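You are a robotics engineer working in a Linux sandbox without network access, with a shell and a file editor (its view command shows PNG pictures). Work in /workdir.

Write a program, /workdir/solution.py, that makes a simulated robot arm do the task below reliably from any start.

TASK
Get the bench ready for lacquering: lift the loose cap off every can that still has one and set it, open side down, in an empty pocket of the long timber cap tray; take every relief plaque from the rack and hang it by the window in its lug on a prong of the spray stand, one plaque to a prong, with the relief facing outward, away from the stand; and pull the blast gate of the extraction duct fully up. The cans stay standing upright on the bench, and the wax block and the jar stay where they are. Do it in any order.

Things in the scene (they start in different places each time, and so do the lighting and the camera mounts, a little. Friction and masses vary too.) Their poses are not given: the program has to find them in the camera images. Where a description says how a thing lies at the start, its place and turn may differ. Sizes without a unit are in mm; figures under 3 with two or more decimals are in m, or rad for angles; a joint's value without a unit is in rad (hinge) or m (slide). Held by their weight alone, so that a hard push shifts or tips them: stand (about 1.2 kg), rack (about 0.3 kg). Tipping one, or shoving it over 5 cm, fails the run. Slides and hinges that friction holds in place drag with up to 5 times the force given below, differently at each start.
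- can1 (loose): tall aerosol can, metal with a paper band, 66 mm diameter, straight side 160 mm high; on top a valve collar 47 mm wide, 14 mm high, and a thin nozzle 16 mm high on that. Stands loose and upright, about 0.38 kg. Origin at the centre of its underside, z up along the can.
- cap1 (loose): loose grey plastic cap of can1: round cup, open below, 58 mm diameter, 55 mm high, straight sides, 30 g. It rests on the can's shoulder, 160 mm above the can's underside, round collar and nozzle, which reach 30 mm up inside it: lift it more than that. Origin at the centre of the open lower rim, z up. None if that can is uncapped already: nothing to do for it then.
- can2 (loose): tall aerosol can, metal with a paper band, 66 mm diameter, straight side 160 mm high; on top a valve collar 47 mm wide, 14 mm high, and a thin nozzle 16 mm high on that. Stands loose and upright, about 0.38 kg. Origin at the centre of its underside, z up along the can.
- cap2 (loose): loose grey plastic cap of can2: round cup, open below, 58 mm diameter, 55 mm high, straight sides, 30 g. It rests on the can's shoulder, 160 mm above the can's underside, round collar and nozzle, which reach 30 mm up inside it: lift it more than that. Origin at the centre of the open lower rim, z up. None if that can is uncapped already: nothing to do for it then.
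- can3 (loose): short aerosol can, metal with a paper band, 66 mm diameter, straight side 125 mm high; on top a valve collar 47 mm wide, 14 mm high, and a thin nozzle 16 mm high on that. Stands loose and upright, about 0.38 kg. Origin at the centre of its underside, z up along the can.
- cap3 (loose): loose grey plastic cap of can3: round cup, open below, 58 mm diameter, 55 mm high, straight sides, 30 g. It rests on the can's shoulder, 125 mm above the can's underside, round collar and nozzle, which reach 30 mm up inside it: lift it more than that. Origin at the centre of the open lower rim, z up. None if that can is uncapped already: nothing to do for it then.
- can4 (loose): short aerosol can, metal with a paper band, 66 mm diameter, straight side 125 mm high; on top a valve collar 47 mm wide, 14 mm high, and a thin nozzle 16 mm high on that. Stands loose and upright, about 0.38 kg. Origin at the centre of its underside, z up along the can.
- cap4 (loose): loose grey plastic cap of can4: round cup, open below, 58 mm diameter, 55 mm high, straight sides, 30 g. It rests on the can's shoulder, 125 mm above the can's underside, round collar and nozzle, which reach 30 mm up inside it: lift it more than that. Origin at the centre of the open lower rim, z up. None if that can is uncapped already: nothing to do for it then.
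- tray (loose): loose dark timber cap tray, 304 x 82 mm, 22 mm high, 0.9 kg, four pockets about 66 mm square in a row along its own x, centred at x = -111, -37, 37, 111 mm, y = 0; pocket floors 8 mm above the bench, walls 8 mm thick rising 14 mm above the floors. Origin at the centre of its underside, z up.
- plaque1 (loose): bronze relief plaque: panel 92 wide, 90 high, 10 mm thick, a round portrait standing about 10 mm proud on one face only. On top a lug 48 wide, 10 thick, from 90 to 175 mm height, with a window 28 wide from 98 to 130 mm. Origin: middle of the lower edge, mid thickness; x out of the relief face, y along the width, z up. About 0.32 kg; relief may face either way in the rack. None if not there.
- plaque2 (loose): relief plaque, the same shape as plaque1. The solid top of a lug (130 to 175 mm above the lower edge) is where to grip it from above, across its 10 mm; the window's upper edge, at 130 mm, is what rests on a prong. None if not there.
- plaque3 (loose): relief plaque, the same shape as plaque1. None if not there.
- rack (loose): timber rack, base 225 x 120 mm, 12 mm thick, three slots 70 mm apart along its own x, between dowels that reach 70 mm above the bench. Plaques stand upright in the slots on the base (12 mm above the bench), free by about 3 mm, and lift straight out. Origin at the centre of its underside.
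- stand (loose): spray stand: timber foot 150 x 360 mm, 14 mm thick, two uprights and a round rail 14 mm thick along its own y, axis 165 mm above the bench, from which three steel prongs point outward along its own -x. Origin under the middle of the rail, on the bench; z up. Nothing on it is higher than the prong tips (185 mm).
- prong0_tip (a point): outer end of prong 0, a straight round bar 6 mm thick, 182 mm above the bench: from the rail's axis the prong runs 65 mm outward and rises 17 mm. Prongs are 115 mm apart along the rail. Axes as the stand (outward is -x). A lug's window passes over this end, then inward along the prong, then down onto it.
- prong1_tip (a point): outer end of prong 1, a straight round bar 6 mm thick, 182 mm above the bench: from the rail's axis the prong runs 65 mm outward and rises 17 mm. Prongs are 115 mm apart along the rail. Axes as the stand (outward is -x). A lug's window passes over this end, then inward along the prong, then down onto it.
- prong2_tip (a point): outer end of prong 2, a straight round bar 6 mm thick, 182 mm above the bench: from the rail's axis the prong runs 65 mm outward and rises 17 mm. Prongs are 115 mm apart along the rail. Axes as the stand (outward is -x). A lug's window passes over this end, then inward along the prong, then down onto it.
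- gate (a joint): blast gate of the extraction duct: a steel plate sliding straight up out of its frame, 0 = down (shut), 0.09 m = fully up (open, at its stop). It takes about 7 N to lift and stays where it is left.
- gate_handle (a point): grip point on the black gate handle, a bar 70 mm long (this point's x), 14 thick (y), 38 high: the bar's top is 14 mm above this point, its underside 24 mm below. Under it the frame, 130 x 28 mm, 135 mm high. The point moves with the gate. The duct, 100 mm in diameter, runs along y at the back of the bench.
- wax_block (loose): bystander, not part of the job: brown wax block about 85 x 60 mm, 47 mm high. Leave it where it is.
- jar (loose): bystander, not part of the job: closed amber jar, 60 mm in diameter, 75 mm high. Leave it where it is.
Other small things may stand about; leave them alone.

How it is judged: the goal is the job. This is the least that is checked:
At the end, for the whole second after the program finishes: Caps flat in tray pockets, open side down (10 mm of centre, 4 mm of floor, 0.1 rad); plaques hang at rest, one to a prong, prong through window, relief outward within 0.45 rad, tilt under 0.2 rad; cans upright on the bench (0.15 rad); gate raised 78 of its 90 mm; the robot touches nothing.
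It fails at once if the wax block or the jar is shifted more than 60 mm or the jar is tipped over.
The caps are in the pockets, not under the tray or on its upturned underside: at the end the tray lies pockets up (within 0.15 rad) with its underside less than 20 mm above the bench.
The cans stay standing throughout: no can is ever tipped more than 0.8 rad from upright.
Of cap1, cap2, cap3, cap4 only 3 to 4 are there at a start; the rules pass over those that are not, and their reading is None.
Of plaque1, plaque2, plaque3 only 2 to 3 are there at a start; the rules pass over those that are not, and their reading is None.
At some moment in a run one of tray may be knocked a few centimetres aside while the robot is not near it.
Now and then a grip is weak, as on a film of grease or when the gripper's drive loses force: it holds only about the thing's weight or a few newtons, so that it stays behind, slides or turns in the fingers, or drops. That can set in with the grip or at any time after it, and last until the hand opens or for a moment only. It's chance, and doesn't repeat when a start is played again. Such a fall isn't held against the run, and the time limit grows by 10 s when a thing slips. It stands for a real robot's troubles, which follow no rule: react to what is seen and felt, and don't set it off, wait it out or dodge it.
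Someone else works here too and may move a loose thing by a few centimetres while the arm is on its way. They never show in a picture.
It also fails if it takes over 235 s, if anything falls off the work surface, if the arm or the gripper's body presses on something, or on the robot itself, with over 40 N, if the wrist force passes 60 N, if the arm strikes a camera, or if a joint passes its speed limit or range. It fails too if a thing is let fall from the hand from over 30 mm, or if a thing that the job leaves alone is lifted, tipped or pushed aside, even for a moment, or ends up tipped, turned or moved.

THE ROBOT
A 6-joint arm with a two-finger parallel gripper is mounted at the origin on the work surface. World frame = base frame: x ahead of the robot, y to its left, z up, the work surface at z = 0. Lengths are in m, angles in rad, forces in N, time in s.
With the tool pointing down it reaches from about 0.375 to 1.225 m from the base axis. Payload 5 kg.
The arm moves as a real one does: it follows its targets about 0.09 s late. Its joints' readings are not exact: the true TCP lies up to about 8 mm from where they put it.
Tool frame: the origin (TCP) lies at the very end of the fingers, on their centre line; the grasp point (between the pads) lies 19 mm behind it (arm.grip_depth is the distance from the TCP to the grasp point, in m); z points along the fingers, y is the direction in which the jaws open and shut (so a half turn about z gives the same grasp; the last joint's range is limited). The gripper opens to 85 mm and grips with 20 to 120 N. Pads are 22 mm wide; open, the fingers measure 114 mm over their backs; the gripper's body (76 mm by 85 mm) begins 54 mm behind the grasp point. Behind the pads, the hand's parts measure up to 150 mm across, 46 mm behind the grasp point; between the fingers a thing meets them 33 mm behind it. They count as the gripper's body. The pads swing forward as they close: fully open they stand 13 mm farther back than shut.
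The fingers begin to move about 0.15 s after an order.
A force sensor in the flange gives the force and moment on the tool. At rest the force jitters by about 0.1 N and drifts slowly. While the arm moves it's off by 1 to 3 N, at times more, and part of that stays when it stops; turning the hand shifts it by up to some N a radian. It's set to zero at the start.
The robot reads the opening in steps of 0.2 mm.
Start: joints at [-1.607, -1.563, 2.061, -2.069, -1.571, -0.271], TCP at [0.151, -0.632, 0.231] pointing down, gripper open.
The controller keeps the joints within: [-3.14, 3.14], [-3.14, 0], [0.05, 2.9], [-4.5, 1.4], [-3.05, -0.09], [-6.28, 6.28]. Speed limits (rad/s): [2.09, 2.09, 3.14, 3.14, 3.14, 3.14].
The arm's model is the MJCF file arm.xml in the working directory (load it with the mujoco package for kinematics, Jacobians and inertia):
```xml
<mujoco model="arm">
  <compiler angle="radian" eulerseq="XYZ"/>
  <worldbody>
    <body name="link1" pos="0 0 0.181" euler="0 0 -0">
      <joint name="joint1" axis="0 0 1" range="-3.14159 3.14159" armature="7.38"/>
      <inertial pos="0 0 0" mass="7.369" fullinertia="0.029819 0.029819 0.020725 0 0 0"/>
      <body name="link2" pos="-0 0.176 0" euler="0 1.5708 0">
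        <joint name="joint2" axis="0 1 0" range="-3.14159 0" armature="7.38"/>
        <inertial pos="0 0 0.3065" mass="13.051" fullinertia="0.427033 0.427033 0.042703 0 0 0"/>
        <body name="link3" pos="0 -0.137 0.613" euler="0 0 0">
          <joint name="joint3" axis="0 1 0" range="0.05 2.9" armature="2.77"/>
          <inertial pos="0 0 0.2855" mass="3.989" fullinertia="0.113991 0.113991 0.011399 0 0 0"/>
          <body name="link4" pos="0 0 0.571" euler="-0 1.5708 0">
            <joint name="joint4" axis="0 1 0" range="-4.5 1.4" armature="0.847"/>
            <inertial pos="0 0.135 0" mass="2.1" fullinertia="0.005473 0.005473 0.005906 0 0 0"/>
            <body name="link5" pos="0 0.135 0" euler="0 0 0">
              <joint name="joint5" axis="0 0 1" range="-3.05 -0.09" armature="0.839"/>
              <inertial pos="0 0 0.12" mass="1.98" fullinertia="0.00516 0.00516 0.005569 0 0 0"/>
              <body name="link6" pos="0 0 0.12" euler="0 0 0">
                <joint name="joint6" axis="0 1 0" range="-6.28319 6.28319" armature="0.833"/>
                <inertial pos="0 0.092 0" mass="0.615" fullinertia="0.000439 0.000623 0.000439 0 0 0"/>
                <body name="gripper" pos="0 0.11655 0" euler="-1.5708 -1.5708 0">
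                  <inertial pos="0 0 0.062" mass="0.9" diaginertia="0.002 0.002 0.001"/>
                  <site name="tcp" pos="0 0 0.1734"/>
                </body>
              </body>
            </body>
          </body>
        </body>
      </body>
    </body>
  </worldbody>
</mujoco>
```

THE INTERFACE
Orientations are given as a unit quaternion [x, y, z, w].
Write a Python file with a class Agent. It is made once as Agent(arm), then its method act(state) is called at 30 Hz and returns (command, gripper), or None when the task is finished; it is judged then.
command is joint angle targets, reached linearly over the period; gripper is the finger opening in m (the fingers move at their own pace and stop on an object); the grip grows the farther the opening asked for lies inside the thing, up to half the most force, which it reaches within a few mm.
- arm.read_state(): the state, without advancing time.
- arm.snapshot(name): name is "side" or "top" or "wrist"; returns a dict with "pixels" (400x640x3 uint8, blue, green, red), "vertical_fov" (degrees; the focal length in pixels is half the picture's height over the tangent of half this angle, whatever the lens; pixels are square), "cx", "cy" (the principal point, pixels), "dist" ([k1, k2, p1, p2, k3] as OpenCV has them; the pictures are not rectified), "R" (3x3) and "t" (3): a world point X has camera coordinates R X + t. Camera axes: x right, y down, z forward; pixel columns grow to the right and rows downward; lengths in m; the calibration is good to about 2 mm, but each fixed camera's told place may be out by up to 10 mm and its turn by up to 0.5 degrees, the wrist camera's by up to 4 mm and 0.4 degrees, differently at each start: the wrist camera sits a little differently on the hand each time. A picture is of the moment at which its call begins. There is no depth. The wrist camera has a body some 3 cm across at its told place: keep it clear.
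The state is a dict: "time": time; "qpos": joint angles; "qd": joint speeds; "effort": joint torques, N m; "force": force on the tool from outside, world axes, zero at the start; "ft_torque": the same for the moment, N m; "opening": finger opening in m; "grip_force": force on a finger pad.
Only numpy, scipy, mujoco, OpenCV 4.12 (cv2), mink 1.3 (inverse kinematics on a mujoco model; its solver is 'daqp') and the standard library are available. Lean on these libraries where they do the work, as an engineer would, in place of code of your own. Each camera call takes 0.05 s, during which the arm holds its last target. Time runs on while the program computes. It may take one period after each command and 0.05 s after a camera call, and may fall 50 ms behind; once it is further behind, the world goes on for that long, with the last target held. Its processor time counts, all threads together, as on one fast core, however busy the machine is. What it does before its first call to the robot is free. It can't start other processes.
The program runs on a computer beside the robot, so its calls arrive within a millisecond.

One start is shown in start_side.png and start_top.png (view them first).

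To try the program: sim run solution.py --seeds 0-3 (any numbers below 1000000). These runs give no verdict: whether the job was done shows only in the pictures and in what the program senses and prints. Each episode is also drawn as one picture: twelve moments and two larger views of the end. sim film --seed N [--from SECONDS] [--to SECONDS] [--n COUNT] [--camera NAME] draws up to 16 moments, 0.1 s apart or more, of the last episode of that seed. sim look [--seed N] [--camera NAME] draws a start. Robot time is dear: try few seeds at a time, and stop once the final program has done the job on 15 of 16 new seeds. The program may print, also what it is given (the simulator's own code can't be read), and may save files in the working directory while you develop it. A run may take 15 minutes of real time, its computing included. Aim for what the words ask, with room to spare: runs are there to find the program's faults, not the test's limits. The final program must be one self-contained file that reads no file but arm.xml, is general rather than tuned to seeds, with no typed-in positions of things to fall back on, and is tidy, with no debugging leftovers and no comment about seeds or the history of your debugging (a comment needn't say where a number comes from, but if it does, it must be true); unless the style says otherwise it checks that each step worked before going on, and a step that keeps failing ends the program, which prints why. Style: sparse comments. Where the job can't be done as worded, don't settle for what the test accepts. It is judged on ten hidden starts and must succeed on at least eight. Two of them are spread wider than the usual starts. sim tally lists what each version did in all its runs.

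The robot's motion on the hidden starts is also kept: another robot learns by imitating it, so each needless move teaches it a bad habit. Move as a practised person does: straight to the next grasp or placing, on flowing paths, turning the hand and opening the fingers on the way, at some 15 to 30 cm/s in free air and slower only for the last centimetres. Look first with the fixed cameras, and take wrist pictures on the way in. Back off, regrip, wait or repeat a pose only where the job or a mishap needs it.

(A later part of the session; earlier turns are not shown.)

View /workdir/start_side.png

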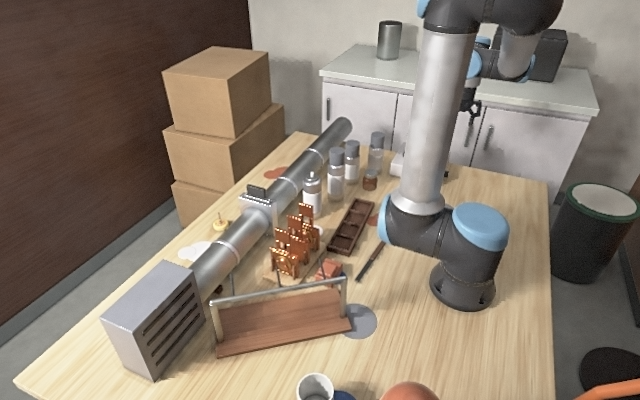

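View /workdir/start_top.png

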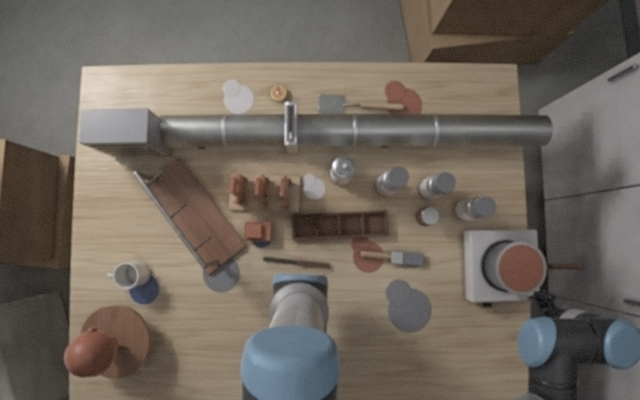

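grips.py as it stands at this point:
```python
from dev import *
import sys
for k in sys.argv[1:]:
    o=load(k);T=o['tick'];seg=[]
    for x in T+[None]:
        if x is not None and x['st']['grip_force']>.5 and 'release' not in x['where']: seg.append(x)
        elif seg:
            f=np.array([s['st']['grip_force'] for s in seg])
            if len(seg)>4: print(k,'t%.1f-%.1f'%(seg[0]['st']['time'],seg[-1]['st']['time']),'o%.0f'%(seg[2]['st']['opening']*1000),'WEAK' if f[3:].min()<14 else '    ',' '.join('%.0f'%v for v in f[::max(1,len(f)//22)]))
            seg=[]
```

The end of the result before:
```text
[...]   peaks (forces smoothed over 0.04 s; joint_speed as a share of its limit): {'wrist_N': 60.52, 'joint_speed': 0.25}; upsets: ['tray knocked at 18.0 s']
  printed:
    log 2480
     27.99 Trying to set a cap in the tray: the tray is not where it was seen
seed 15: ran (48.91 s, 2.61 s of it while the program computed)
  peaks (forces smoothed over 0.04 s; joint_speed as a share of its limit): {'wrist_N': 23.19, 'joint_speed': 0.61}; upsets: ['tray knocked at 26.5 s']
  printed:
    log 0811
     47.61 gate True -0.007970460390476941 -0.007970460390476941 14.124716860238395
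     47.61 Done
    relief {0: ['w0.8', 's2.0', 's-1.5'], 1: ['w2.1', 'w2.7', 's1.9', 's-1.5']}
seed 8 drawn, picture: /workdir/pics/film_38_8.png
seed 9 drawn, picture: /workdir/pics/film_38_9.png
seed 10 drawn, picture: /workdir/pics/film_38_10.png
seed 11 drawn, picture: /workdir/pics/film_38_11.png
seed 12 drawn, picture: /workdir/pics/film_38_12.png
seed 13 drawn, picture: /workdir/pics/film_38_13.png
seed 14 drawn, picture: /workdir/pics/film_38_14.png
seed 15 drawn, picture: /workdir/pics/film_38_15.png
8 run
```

```bash
cd /workdir && for k in 4edd 6b27 1659 c85d a584 b11b 2480 0811; do cp data/r_$k.pkl data/r_e$k.pkl; done; python grips.py 4edd 6b27 1659 c85d a584 b11b 2480 0811 | grep WEAK; python show.py 4edd t 13.5 14.6; python show.py 4edd fi 12 20 | cut -c1-110; cp v/a.png v/b.png;  python show.py a584 fi 25 30 | cut -c1-110
```

View /workdir/v/b.png

View /workdir/v/a.png

```text
4edd t13.2-14.2 o57 WEAK 64 64 64 64 64 64 64 64 64 64 64 34 34 29 9 5 4 4 4 4 4 4 4 4 4 4 4
1659 t18.7-21.7 o57 WEAK 64 64 64 64 32 15 14 14 14 14 14 14 14 14 14 14 14 14 14 14 14 14 14 14 14 14 14 14 14
c85d t19.4-22.8 o57 WEAK 63 64 64 60 25 36 36 36 36 36 31 27 24 22 21 21 20 20 20 20 20 20 20 20
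c85d t26.7-50.2 o57 WEAK 64 33 21 20 20 20 20 20 20 20 20 20 20 28 33 64 26 11 26 18 19 18 19
b11b t19.0-20.0 o57 WEAK 63 64 64 64 64 64 64 64 64 64 64 55 54 36 11 7 6 6 22 35 36 36 36 36 36 36 36 36
0811 t6.7-10.1 o57 WEAK 64 64 64 63 31 31 31 31 31 27 23 22 21 21 20 20 20 20 20 20 20 20 20 20
13.50 [ 501.6 -291.2  186.7] -1.60 tz202.0 F [-0.3  0.6 -2.2] o57.1/56.5 g63.7 cpu17 42 approach>lifting>check_load
13.58 [ 501.9 -291.5  194.6] -1.60 tz207.4 F [-0.1  1.4 -0.1] o57.1/56.6 g63.7 cpu0 37 place_cap>approach>until
13.62 [ 501.8 -291.4  197.1] -1.60 tz212.7 F [-0.1  1.4 -1.3] o57.1/56.7 g63.7 cpu0 34 place_cap>approach>until
13.65 [ 501.6 -291.2  200.6] -1.60 tz217.5 F [-0.5  2.2 -1.9] o57.1/56.7 g33.7 cpu0 32 place_cap>approach>until
13.68 [ 501.4 -291.2  205. ] -1.60 tz221.5 F [ 0.3  1.8 -1.8] o57.1/56.7 g33.5 cpu0 30 place_cap>approach>until
13.72 [ 500.7 -291.1  209.8] -1.60 tz224.1 F [-0.8  2.1 -1.5] o57.1/56.7 g28.5 cpu0 28 place_cap>approach>until
13.75 [ 499.3 -291.   214.6] -1.60 tz225.0 F [0.6 1.9 0.5] o57.6/56.7 g8.7 cpu0 26 place_cap>approach>until
13.78 [ 496.7 -290.8  218.7] -1.60 tz224.9 F [2.4 2.5 1.8] o57.8/56.7 g5.0 cpu0 1 run>let_go>until
13.82 [ 492.8 -290.2  221.8] -1.60 tz224.5 F [-0.7  1.5  1.4] o57.8/56.7 g4.0 cpu0 1 run>let_go>until
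13.85 [ 489.4 -289.6  223.6] -1.60 tz223.3 F [-2.2  1.4  2.3] o57.8/56.7 g3.8 cpu1 1 run>let_go>until
13.88 [ 487.2 -289.2  224.3] -1.60 tz221.2 F [-1.6  1.3  0.6] o57.8/56.7 g3.8 cpu0 1 run>let_go>until
13.92 [ 486.1 -289.   224.3] -1.60 tz218.0 F [-0.5  2.2  0.6] o57.8/56.7 g3.8 cpu0 0 run>let_go>until
13.95 [ 485.5 -288.9  223.5] -1.60 tz214.1 F [-1.   2.   0.6] o57.8/56.7 g3.7 cpu0 0 run>let_go>until
13.98 [ 485.3 -288.9  221.8] -1.60 tz210.1 F [-0.6  1.   1.2] o57.8/56.7 g3.7 cpu0 0 run>let_go>until
14.02 [ 485.2 -288.9  219.2] -1.60 tz206.5 F [-0.7  2.2  1.8] o57.8/56.7 g3.7 cpu0 0 run>let_go>until
14.05 [ 485.1 -288.9  215.8] -1.60 tz203.9 F [-1.9  2.1 -0.4] o57.8/56.7 g3.7 cpu0 0 run>let_go>until
14.08 [ 485.  -288.9  212.2] -1.60 tz202.2 F [-2.6  2.3 -0.7] o57.8/56.7 g3.7 cpu0 0 run>let_go>until
14.12 [ 484.9 -288.8  208.8] -1.60 tz201.4 F [-1.1  2.2 -0.5] o57.8/56.7 g3.7 cpu0 0 run>let_go>until
14.15 [ 484.8 -288.7  206. ] -1.60 tz201.1 F [-1.8  0.7 -1.7] o57.8/56.7 g3.7 cpu0 0 run>let_go>until
14.18 [ 484.8 -288.6  203.8] -1.60 tz201.1 F [-0.3  1.2 -0.7] o57.8/79.1 g3.7 cpu0 0 let_go>release>until
14.22 [ 484.7 -288.5  202.3] -1.60 tz201.1 F [ 0.2  1.6 -0.7] o57.8/79.1 g3.7 cpu0 0 let_go>release>until
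14.25 [ 484.7 -288.5  201.6] -1.60 tz201.1 F [-0.6  1.7 -0.9] o57.8/79.1 g3.7 cpu0 0 let_go>release>until
14.28 [ 484.7 -288.6  201.2] -1.60 tz201.1 F [-0.5  1.4 -0.1] o57.8/79.1 g3.7 cpu1 0 let_go>release>until
14.32 [ 484.8 -288.6  201.1] -1.60 tz201.1 F [-0.4  1.4 -0. ] o57.8/79.1 g3.7 cpu0 0 let_go>release>until
14.35 [ 484.8 -288.6  201. ] -1.60 tz201.1 F [-1.   1.5  0.4] o58.9/79.1 g0.0 cpu0 0 let_go>release>until
14.38 [ 484.8 -288.7  201. ] -1.60 tz201.2 F [-0.4  1.3  0.4] o63.6/80.0 g0.0 cpu36 43 approach>look>locate_can
14.47 [ 484.9 -288.7  201.1] -1.60 tz201.8 F [-0.6  1.4  0.4] o75.3/80.0 g0.0 cpu100 43 approach>look>locate_can
14.50 [ 484.9 -288.7  201.1] -1.60 tz203.1 F [-0.3  1.3 -0. ] o78.5/80.0 g0.0 cpu22 43 approach>look>locate_can
14.53 [ 484.9 -288.6  201.3] -1.60 tz205.6 F [-0.3  1.4 -0.1] o79.0/80.0 g0.0 cpu29 43 approach>look>locate_can
14.57 [ 484.8 -288.6  201.8] -1.60 tz209.4 F [-0.8  1.8 -1.1] o79.0/80.0 g0.0 cpu15 43 approach>look>locate_can
14.60 [ 484.8 -288.6  203. ] -1.60 tz214.3 F [-0.3  1.9 -1.1] o79.7/80.0 g0.0 cpu0 43 pick_cap>approach>until
14 t=13.22 [ 502. -292.  181.] -1.60
     held CAP [  0.7   0.1 -15.1] tilt [-0.     0.001] q0.65
15 t=13.50 [ 502. -291.  187.] -1.60
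     held CAP [  1.1   0.1 -15. ] tilt [-0.004  0.001] q0.78
16 t=14.38 [ 485. -289.  201.] -1.60
     CAN 2 [ 502.4 -292.   162. ] 0.000 q0.34 d [ 0.5 -0.6  0.4] 
     CAN 2 [ 514.  -243.4  127. ] 0.000 q0.14 d [ 0.2 -0.  -0. ] 
     CAN 2 [ 521.3 -243.1  127. ] 0.000 q0.12 d [-0.5  0.3  0. ] 
     CAN 2 [ 502.4 -292.   162.1] 0.000 q0.34 d [ 0.6 -0.6  0.1] 
     CAN 2 [ 531.1 -246.1  161.9] 0.000 q0.16 d [ 1.3  1.3 -0.1] 
17 t=15.10 [ 498. -291.  263.] -1.60
     CAN 2 [ 502.2 -292.   161.5] 0.000 q0.40 d [ 0.4 -0.6 -0.2] 
     CAN 2 [ 501.3 -292.6  127.2] 0.000 q0.35 d [-0.5 -1.2  0.2] 
     CAN 2 [ 518.3 -266.4  127. ] 0.000 q0.21 d [0.4 1.  0. ] 
     CAN 2 [ 498.6 -291.9  161.9] 0.000 q0.33 d [ 0.8 -0.5 -0.1] 
     CAN 2 [ 480.9 -255.4  162.3] 0.000 q0.19 d [-0.9 -0.   0.3] 
18 t=15.78 [ 502. -292.  258.] -1.60
     CAN 2 [ 502.  -292.   161.5] 0.000 q0.37 d [ 0.2 -0.6 -0.1] 
     CAN 2 [ 502.2 -285.8  127. ] 0.000 q0.30 d [ 0.4  1.6 -0. ] 
     CAN 2 [ 515.4 -266.2  127.1] 0.000 q0.19 d [1.6 1.2 0.1] 
     CAN 2 [ 502.1 -292.1  162. ] 0.000 q0.39 d [ 0.3 -0.7 -0. ] 
     CAN 2 [ 479.6 -254.5  162.2] 0.000 q0.14 d [-2.3  0.9  0.2] 
19 t=16.63 [ 502. -292.  304.] -1.60
     CAN 2 [ 502.1 -292.1  161.7] 0.000 q0.42 d [ 0.2 -0.7  0.1] 
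     CAN 2 [ 469.8 -263.   126.8] 0.000 q0.24 d [-0.   0.5 -0.2] 
     CAN 2 [ 480.6 -246.4  127.1] 0.000 q0.18 d [-1.2  1.   0.1] 
     CAN 2 [ 498.1 -291.8  161.9] 0.000 q0.34 d [ 0.2 -0.4 -0.1] 
     CAN 2 [ 477.9 -262.   162.1] 0.000 q0.20 d [0.  1.5 0.1] 
20 t=17.32 [ 502. -291.  261.] -1.60
     CAN 2 [ 501.9 -292.1  161.7] 0.000 q0.40 d [ 0.  -0.7  0.1] 
     CAN 2 [ 501.1 -292.4  126.9] 0.000 q0.33 d [-0.7 -1.  -0.1] 
     CAN 2 [ 515.8 -266.6  127. ] 0.000 q0.21 d [ 1.9  0.8 -0. ] 
     CAN 2 [ 502.1 -292.2  162.3] 0.000 q0.41 d [ 0.3 -0.8  0.3] 
     CAN 2 [ 479.3 -255.   162.2] 0.000 q0.17 d [-2.5  0.4  0.2] 
21 t=18.37 [ 502. -292.  355.] -1.60
     CAN 2 [ 501.9 -292.2  161.8] 0.000 q0.41 d [ 0.  -0.8  0.1] 
     CAN 2 [ 473.5 -268.9  127.2] 0.000 q0.26 d [-0.3 -1.5  0.2] 
     CAN 2 [ 478.8 -255.   127.1] 0.000 q0.22 d [0.9 0.4 0.1] 
     CAN 2 [ 479.8 -286.4  162.1] 0.000 q0.31 d [2.  1.  0.1] 
     CAN 2 [ 476.2 -268.   162.1] 0.000 q0.19 d [-1.7 -0.6  0.1] 
22 t=19.22 [ 502. -291.  263.] -1.60
     CAN 2 [ 502.  -292.1  161.5] 0.000 q0.38 d [ 0.2 -0.6 -0.1] 
     CAN 2 [ 502.6 -286.3  127.6] 0.000 q0.32 d [0.7 1.1 0.6] 
     CAN 2 [ 504.6 -286.7  127.1] 0.000 q0.33 d [-1.2  0.7  0.1] 
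     CAN 2 [ 499.5 -290.4  161.4] 0.000 q0.33 d [ 1.7  1.  -0.6] 
     CAN 2 [ 479.3 -255.4  162. ] 0.000 q0.19 d [-2.5  0.   0. ] 
26 t=25.43 [ 495. -425.  249.] -1.87
     CAN 2 [ 508.9 -518.8  125.2] 0.000 q0.21 d [-1.1  1.2  0.2] 
     CAN 2 [ 494.7 -472.1  127.4] 0.000 q0.18 d [ 0.7 -0.1  0.4] 
     CAN 2 [ 501.7 -470.9  127. ] 0.000 q0.16 d [-0.3  1.1 -0. ] 
     CAN 2 [ 487.2 -472.   161.4] 0.000 q0.25 d [ 1.2  0.  -0.6] 
     CAN 2 [ 493.5 -472.4  161.8] 0.000 q0.26 d [-0.5 -0.4 -0.2] 
27 t=25.88 [ 509. -511.  259.] -1.86
     CAN 2 [ 508.5 -519.1  125.1] 0.000 q0.21 d [-1.5  0.9  0.1] 
     CAN 2 [ 513.3 -554.8  126.7] 0.000 q0.24 d [-0.7  1.2 -0.3] 
     CAN 2 [ 513.1 -564.6  126.9] 0.000 q0.22 d [-0.9 -0.6 -0.1] 
     CAN 2 [ 491.1 -471.1  162.3] 0.000 q0.36 d [1.1 0.9 0.3] 
     CAN 2 [ 493.2 -471.9  161.8] 0.000 q0.29 d [-0.8  0.1 -0.2] 
28 t=26.56 [ 510. -520.  256.] -1.86
     CAN 2 [ 508.4 -519.9  125. ] 0.000 q0.16 d [-1.6  0.1  0. ] 
     CAN 2 [ 510.8 -555.8  127. ] 0.000 q0.26 d [ 0.8  0.2 -0. ] 
     CAN 2 [ 537.9 -549.   126.9] 0.000 q0.12 d [-0.1 -1.  -0.1] 
     CAN 2 [ 490.5 -470.4  162. ] 0.000 q0.34 d [ 0.5  1.6 -0. ] 
     CAN 2 [ 492.4 -472.3  161.8] 0.000 q0.29 d [-1.6 -0.3 -0.2] 
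29 t=27.41 [ 510. -520.  303.] -1.86
     CAN 2 [ 511.4 -520.3  125.1] 0.000 q0.19 d [ 1.4 -0.3  0.1] 
     CAN 2 [ 514.2 -557.   127.1] 0.000 q0.25 d [ 0.2 -1.   0.1] 
     CAN 2 [ 514.4 -566.9  127. ] 0.000 q0.33 d [ 0.4  1.1 -0. ] 
     CAN 2 [ 490.5 -471.   161.8] 0.000 q0.35 d [ 0.5  1.  -0.2] 
     CAN 2 [ 493.5 -471.6  161.9] 0.000 q0.30 d [-0.5  0.4 -0.1] 
30 t=28.09 [ 510. -520.  259.] -1.86
     CAN 2 [ 509.  -519.9  125.1] 0.000 q0.17 d [-1.   0.1  0.1] 
     CAN 2 [ 509.  -556.   127.2] 0.000 q0.28 d [-1.  -0.   0.2] 
     CAN 2 [ 513.7 -563.9  126.9] 0.000 q0.25 d [-0.3  0.1 -0.1] 
     CAN 2 [ 490.8 -471.   161.9] 0.000 q0.38 d [ 0.8  1.  -0.1] 
     CAN 2 [ 493.  -471.5  161.6] 0.000 q0.27 d [-1.   0.5 -0.4] 
31 t=29.14 [ 510. -520.  353.] -1.86
     CAN 2 [ 508.  -519.3  124.9] 0.000 q0.22 d [-2.   0.7 -0.1] 
     CAN 2 [ 517.7 -557.6  127. ] 0.000 q0.24 d [-0.3  2.4  0. ] 
     CAN 2 [ 516.9 -564.1  126.8] 0.000 q0.36 d [-1.1 -0.1 -0.2] 
     CAN 2 [ 486.3 -471.5  161.9] 0.000 q0.33 d [ 0.3  0.5 -0.1] 
     CAN 2 [ 494.3 -470.9  161.9] 0.000 q0.32 d [ 0.3  1.1 -0.1] 
32 t=29.99 [ 510. -520.  262.] -1.86
     CAN 2 [ 509.7 -520.4  124.8] 0.000 q0.18 d [-0.3 -0.4 -0.2] 
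     CAN 2 [ 508.9 -556.   127.3] 0.000 q0.28 d [-1.1  0.   0.3] 
     CAN 2 [ 539.3 -548.1  127. ] 0.000 q0.14 d [ 1.3 -0.1 -0. ] 
     CAN 2 [ 491.  -471.   162.1] 0.000 q0.35 d [1.  1.  0.1] 
     CAN 2 [ 493.3 -471.8  161.9] 0.000 q0.27 d [-0.7  0.2 -0.1]
```

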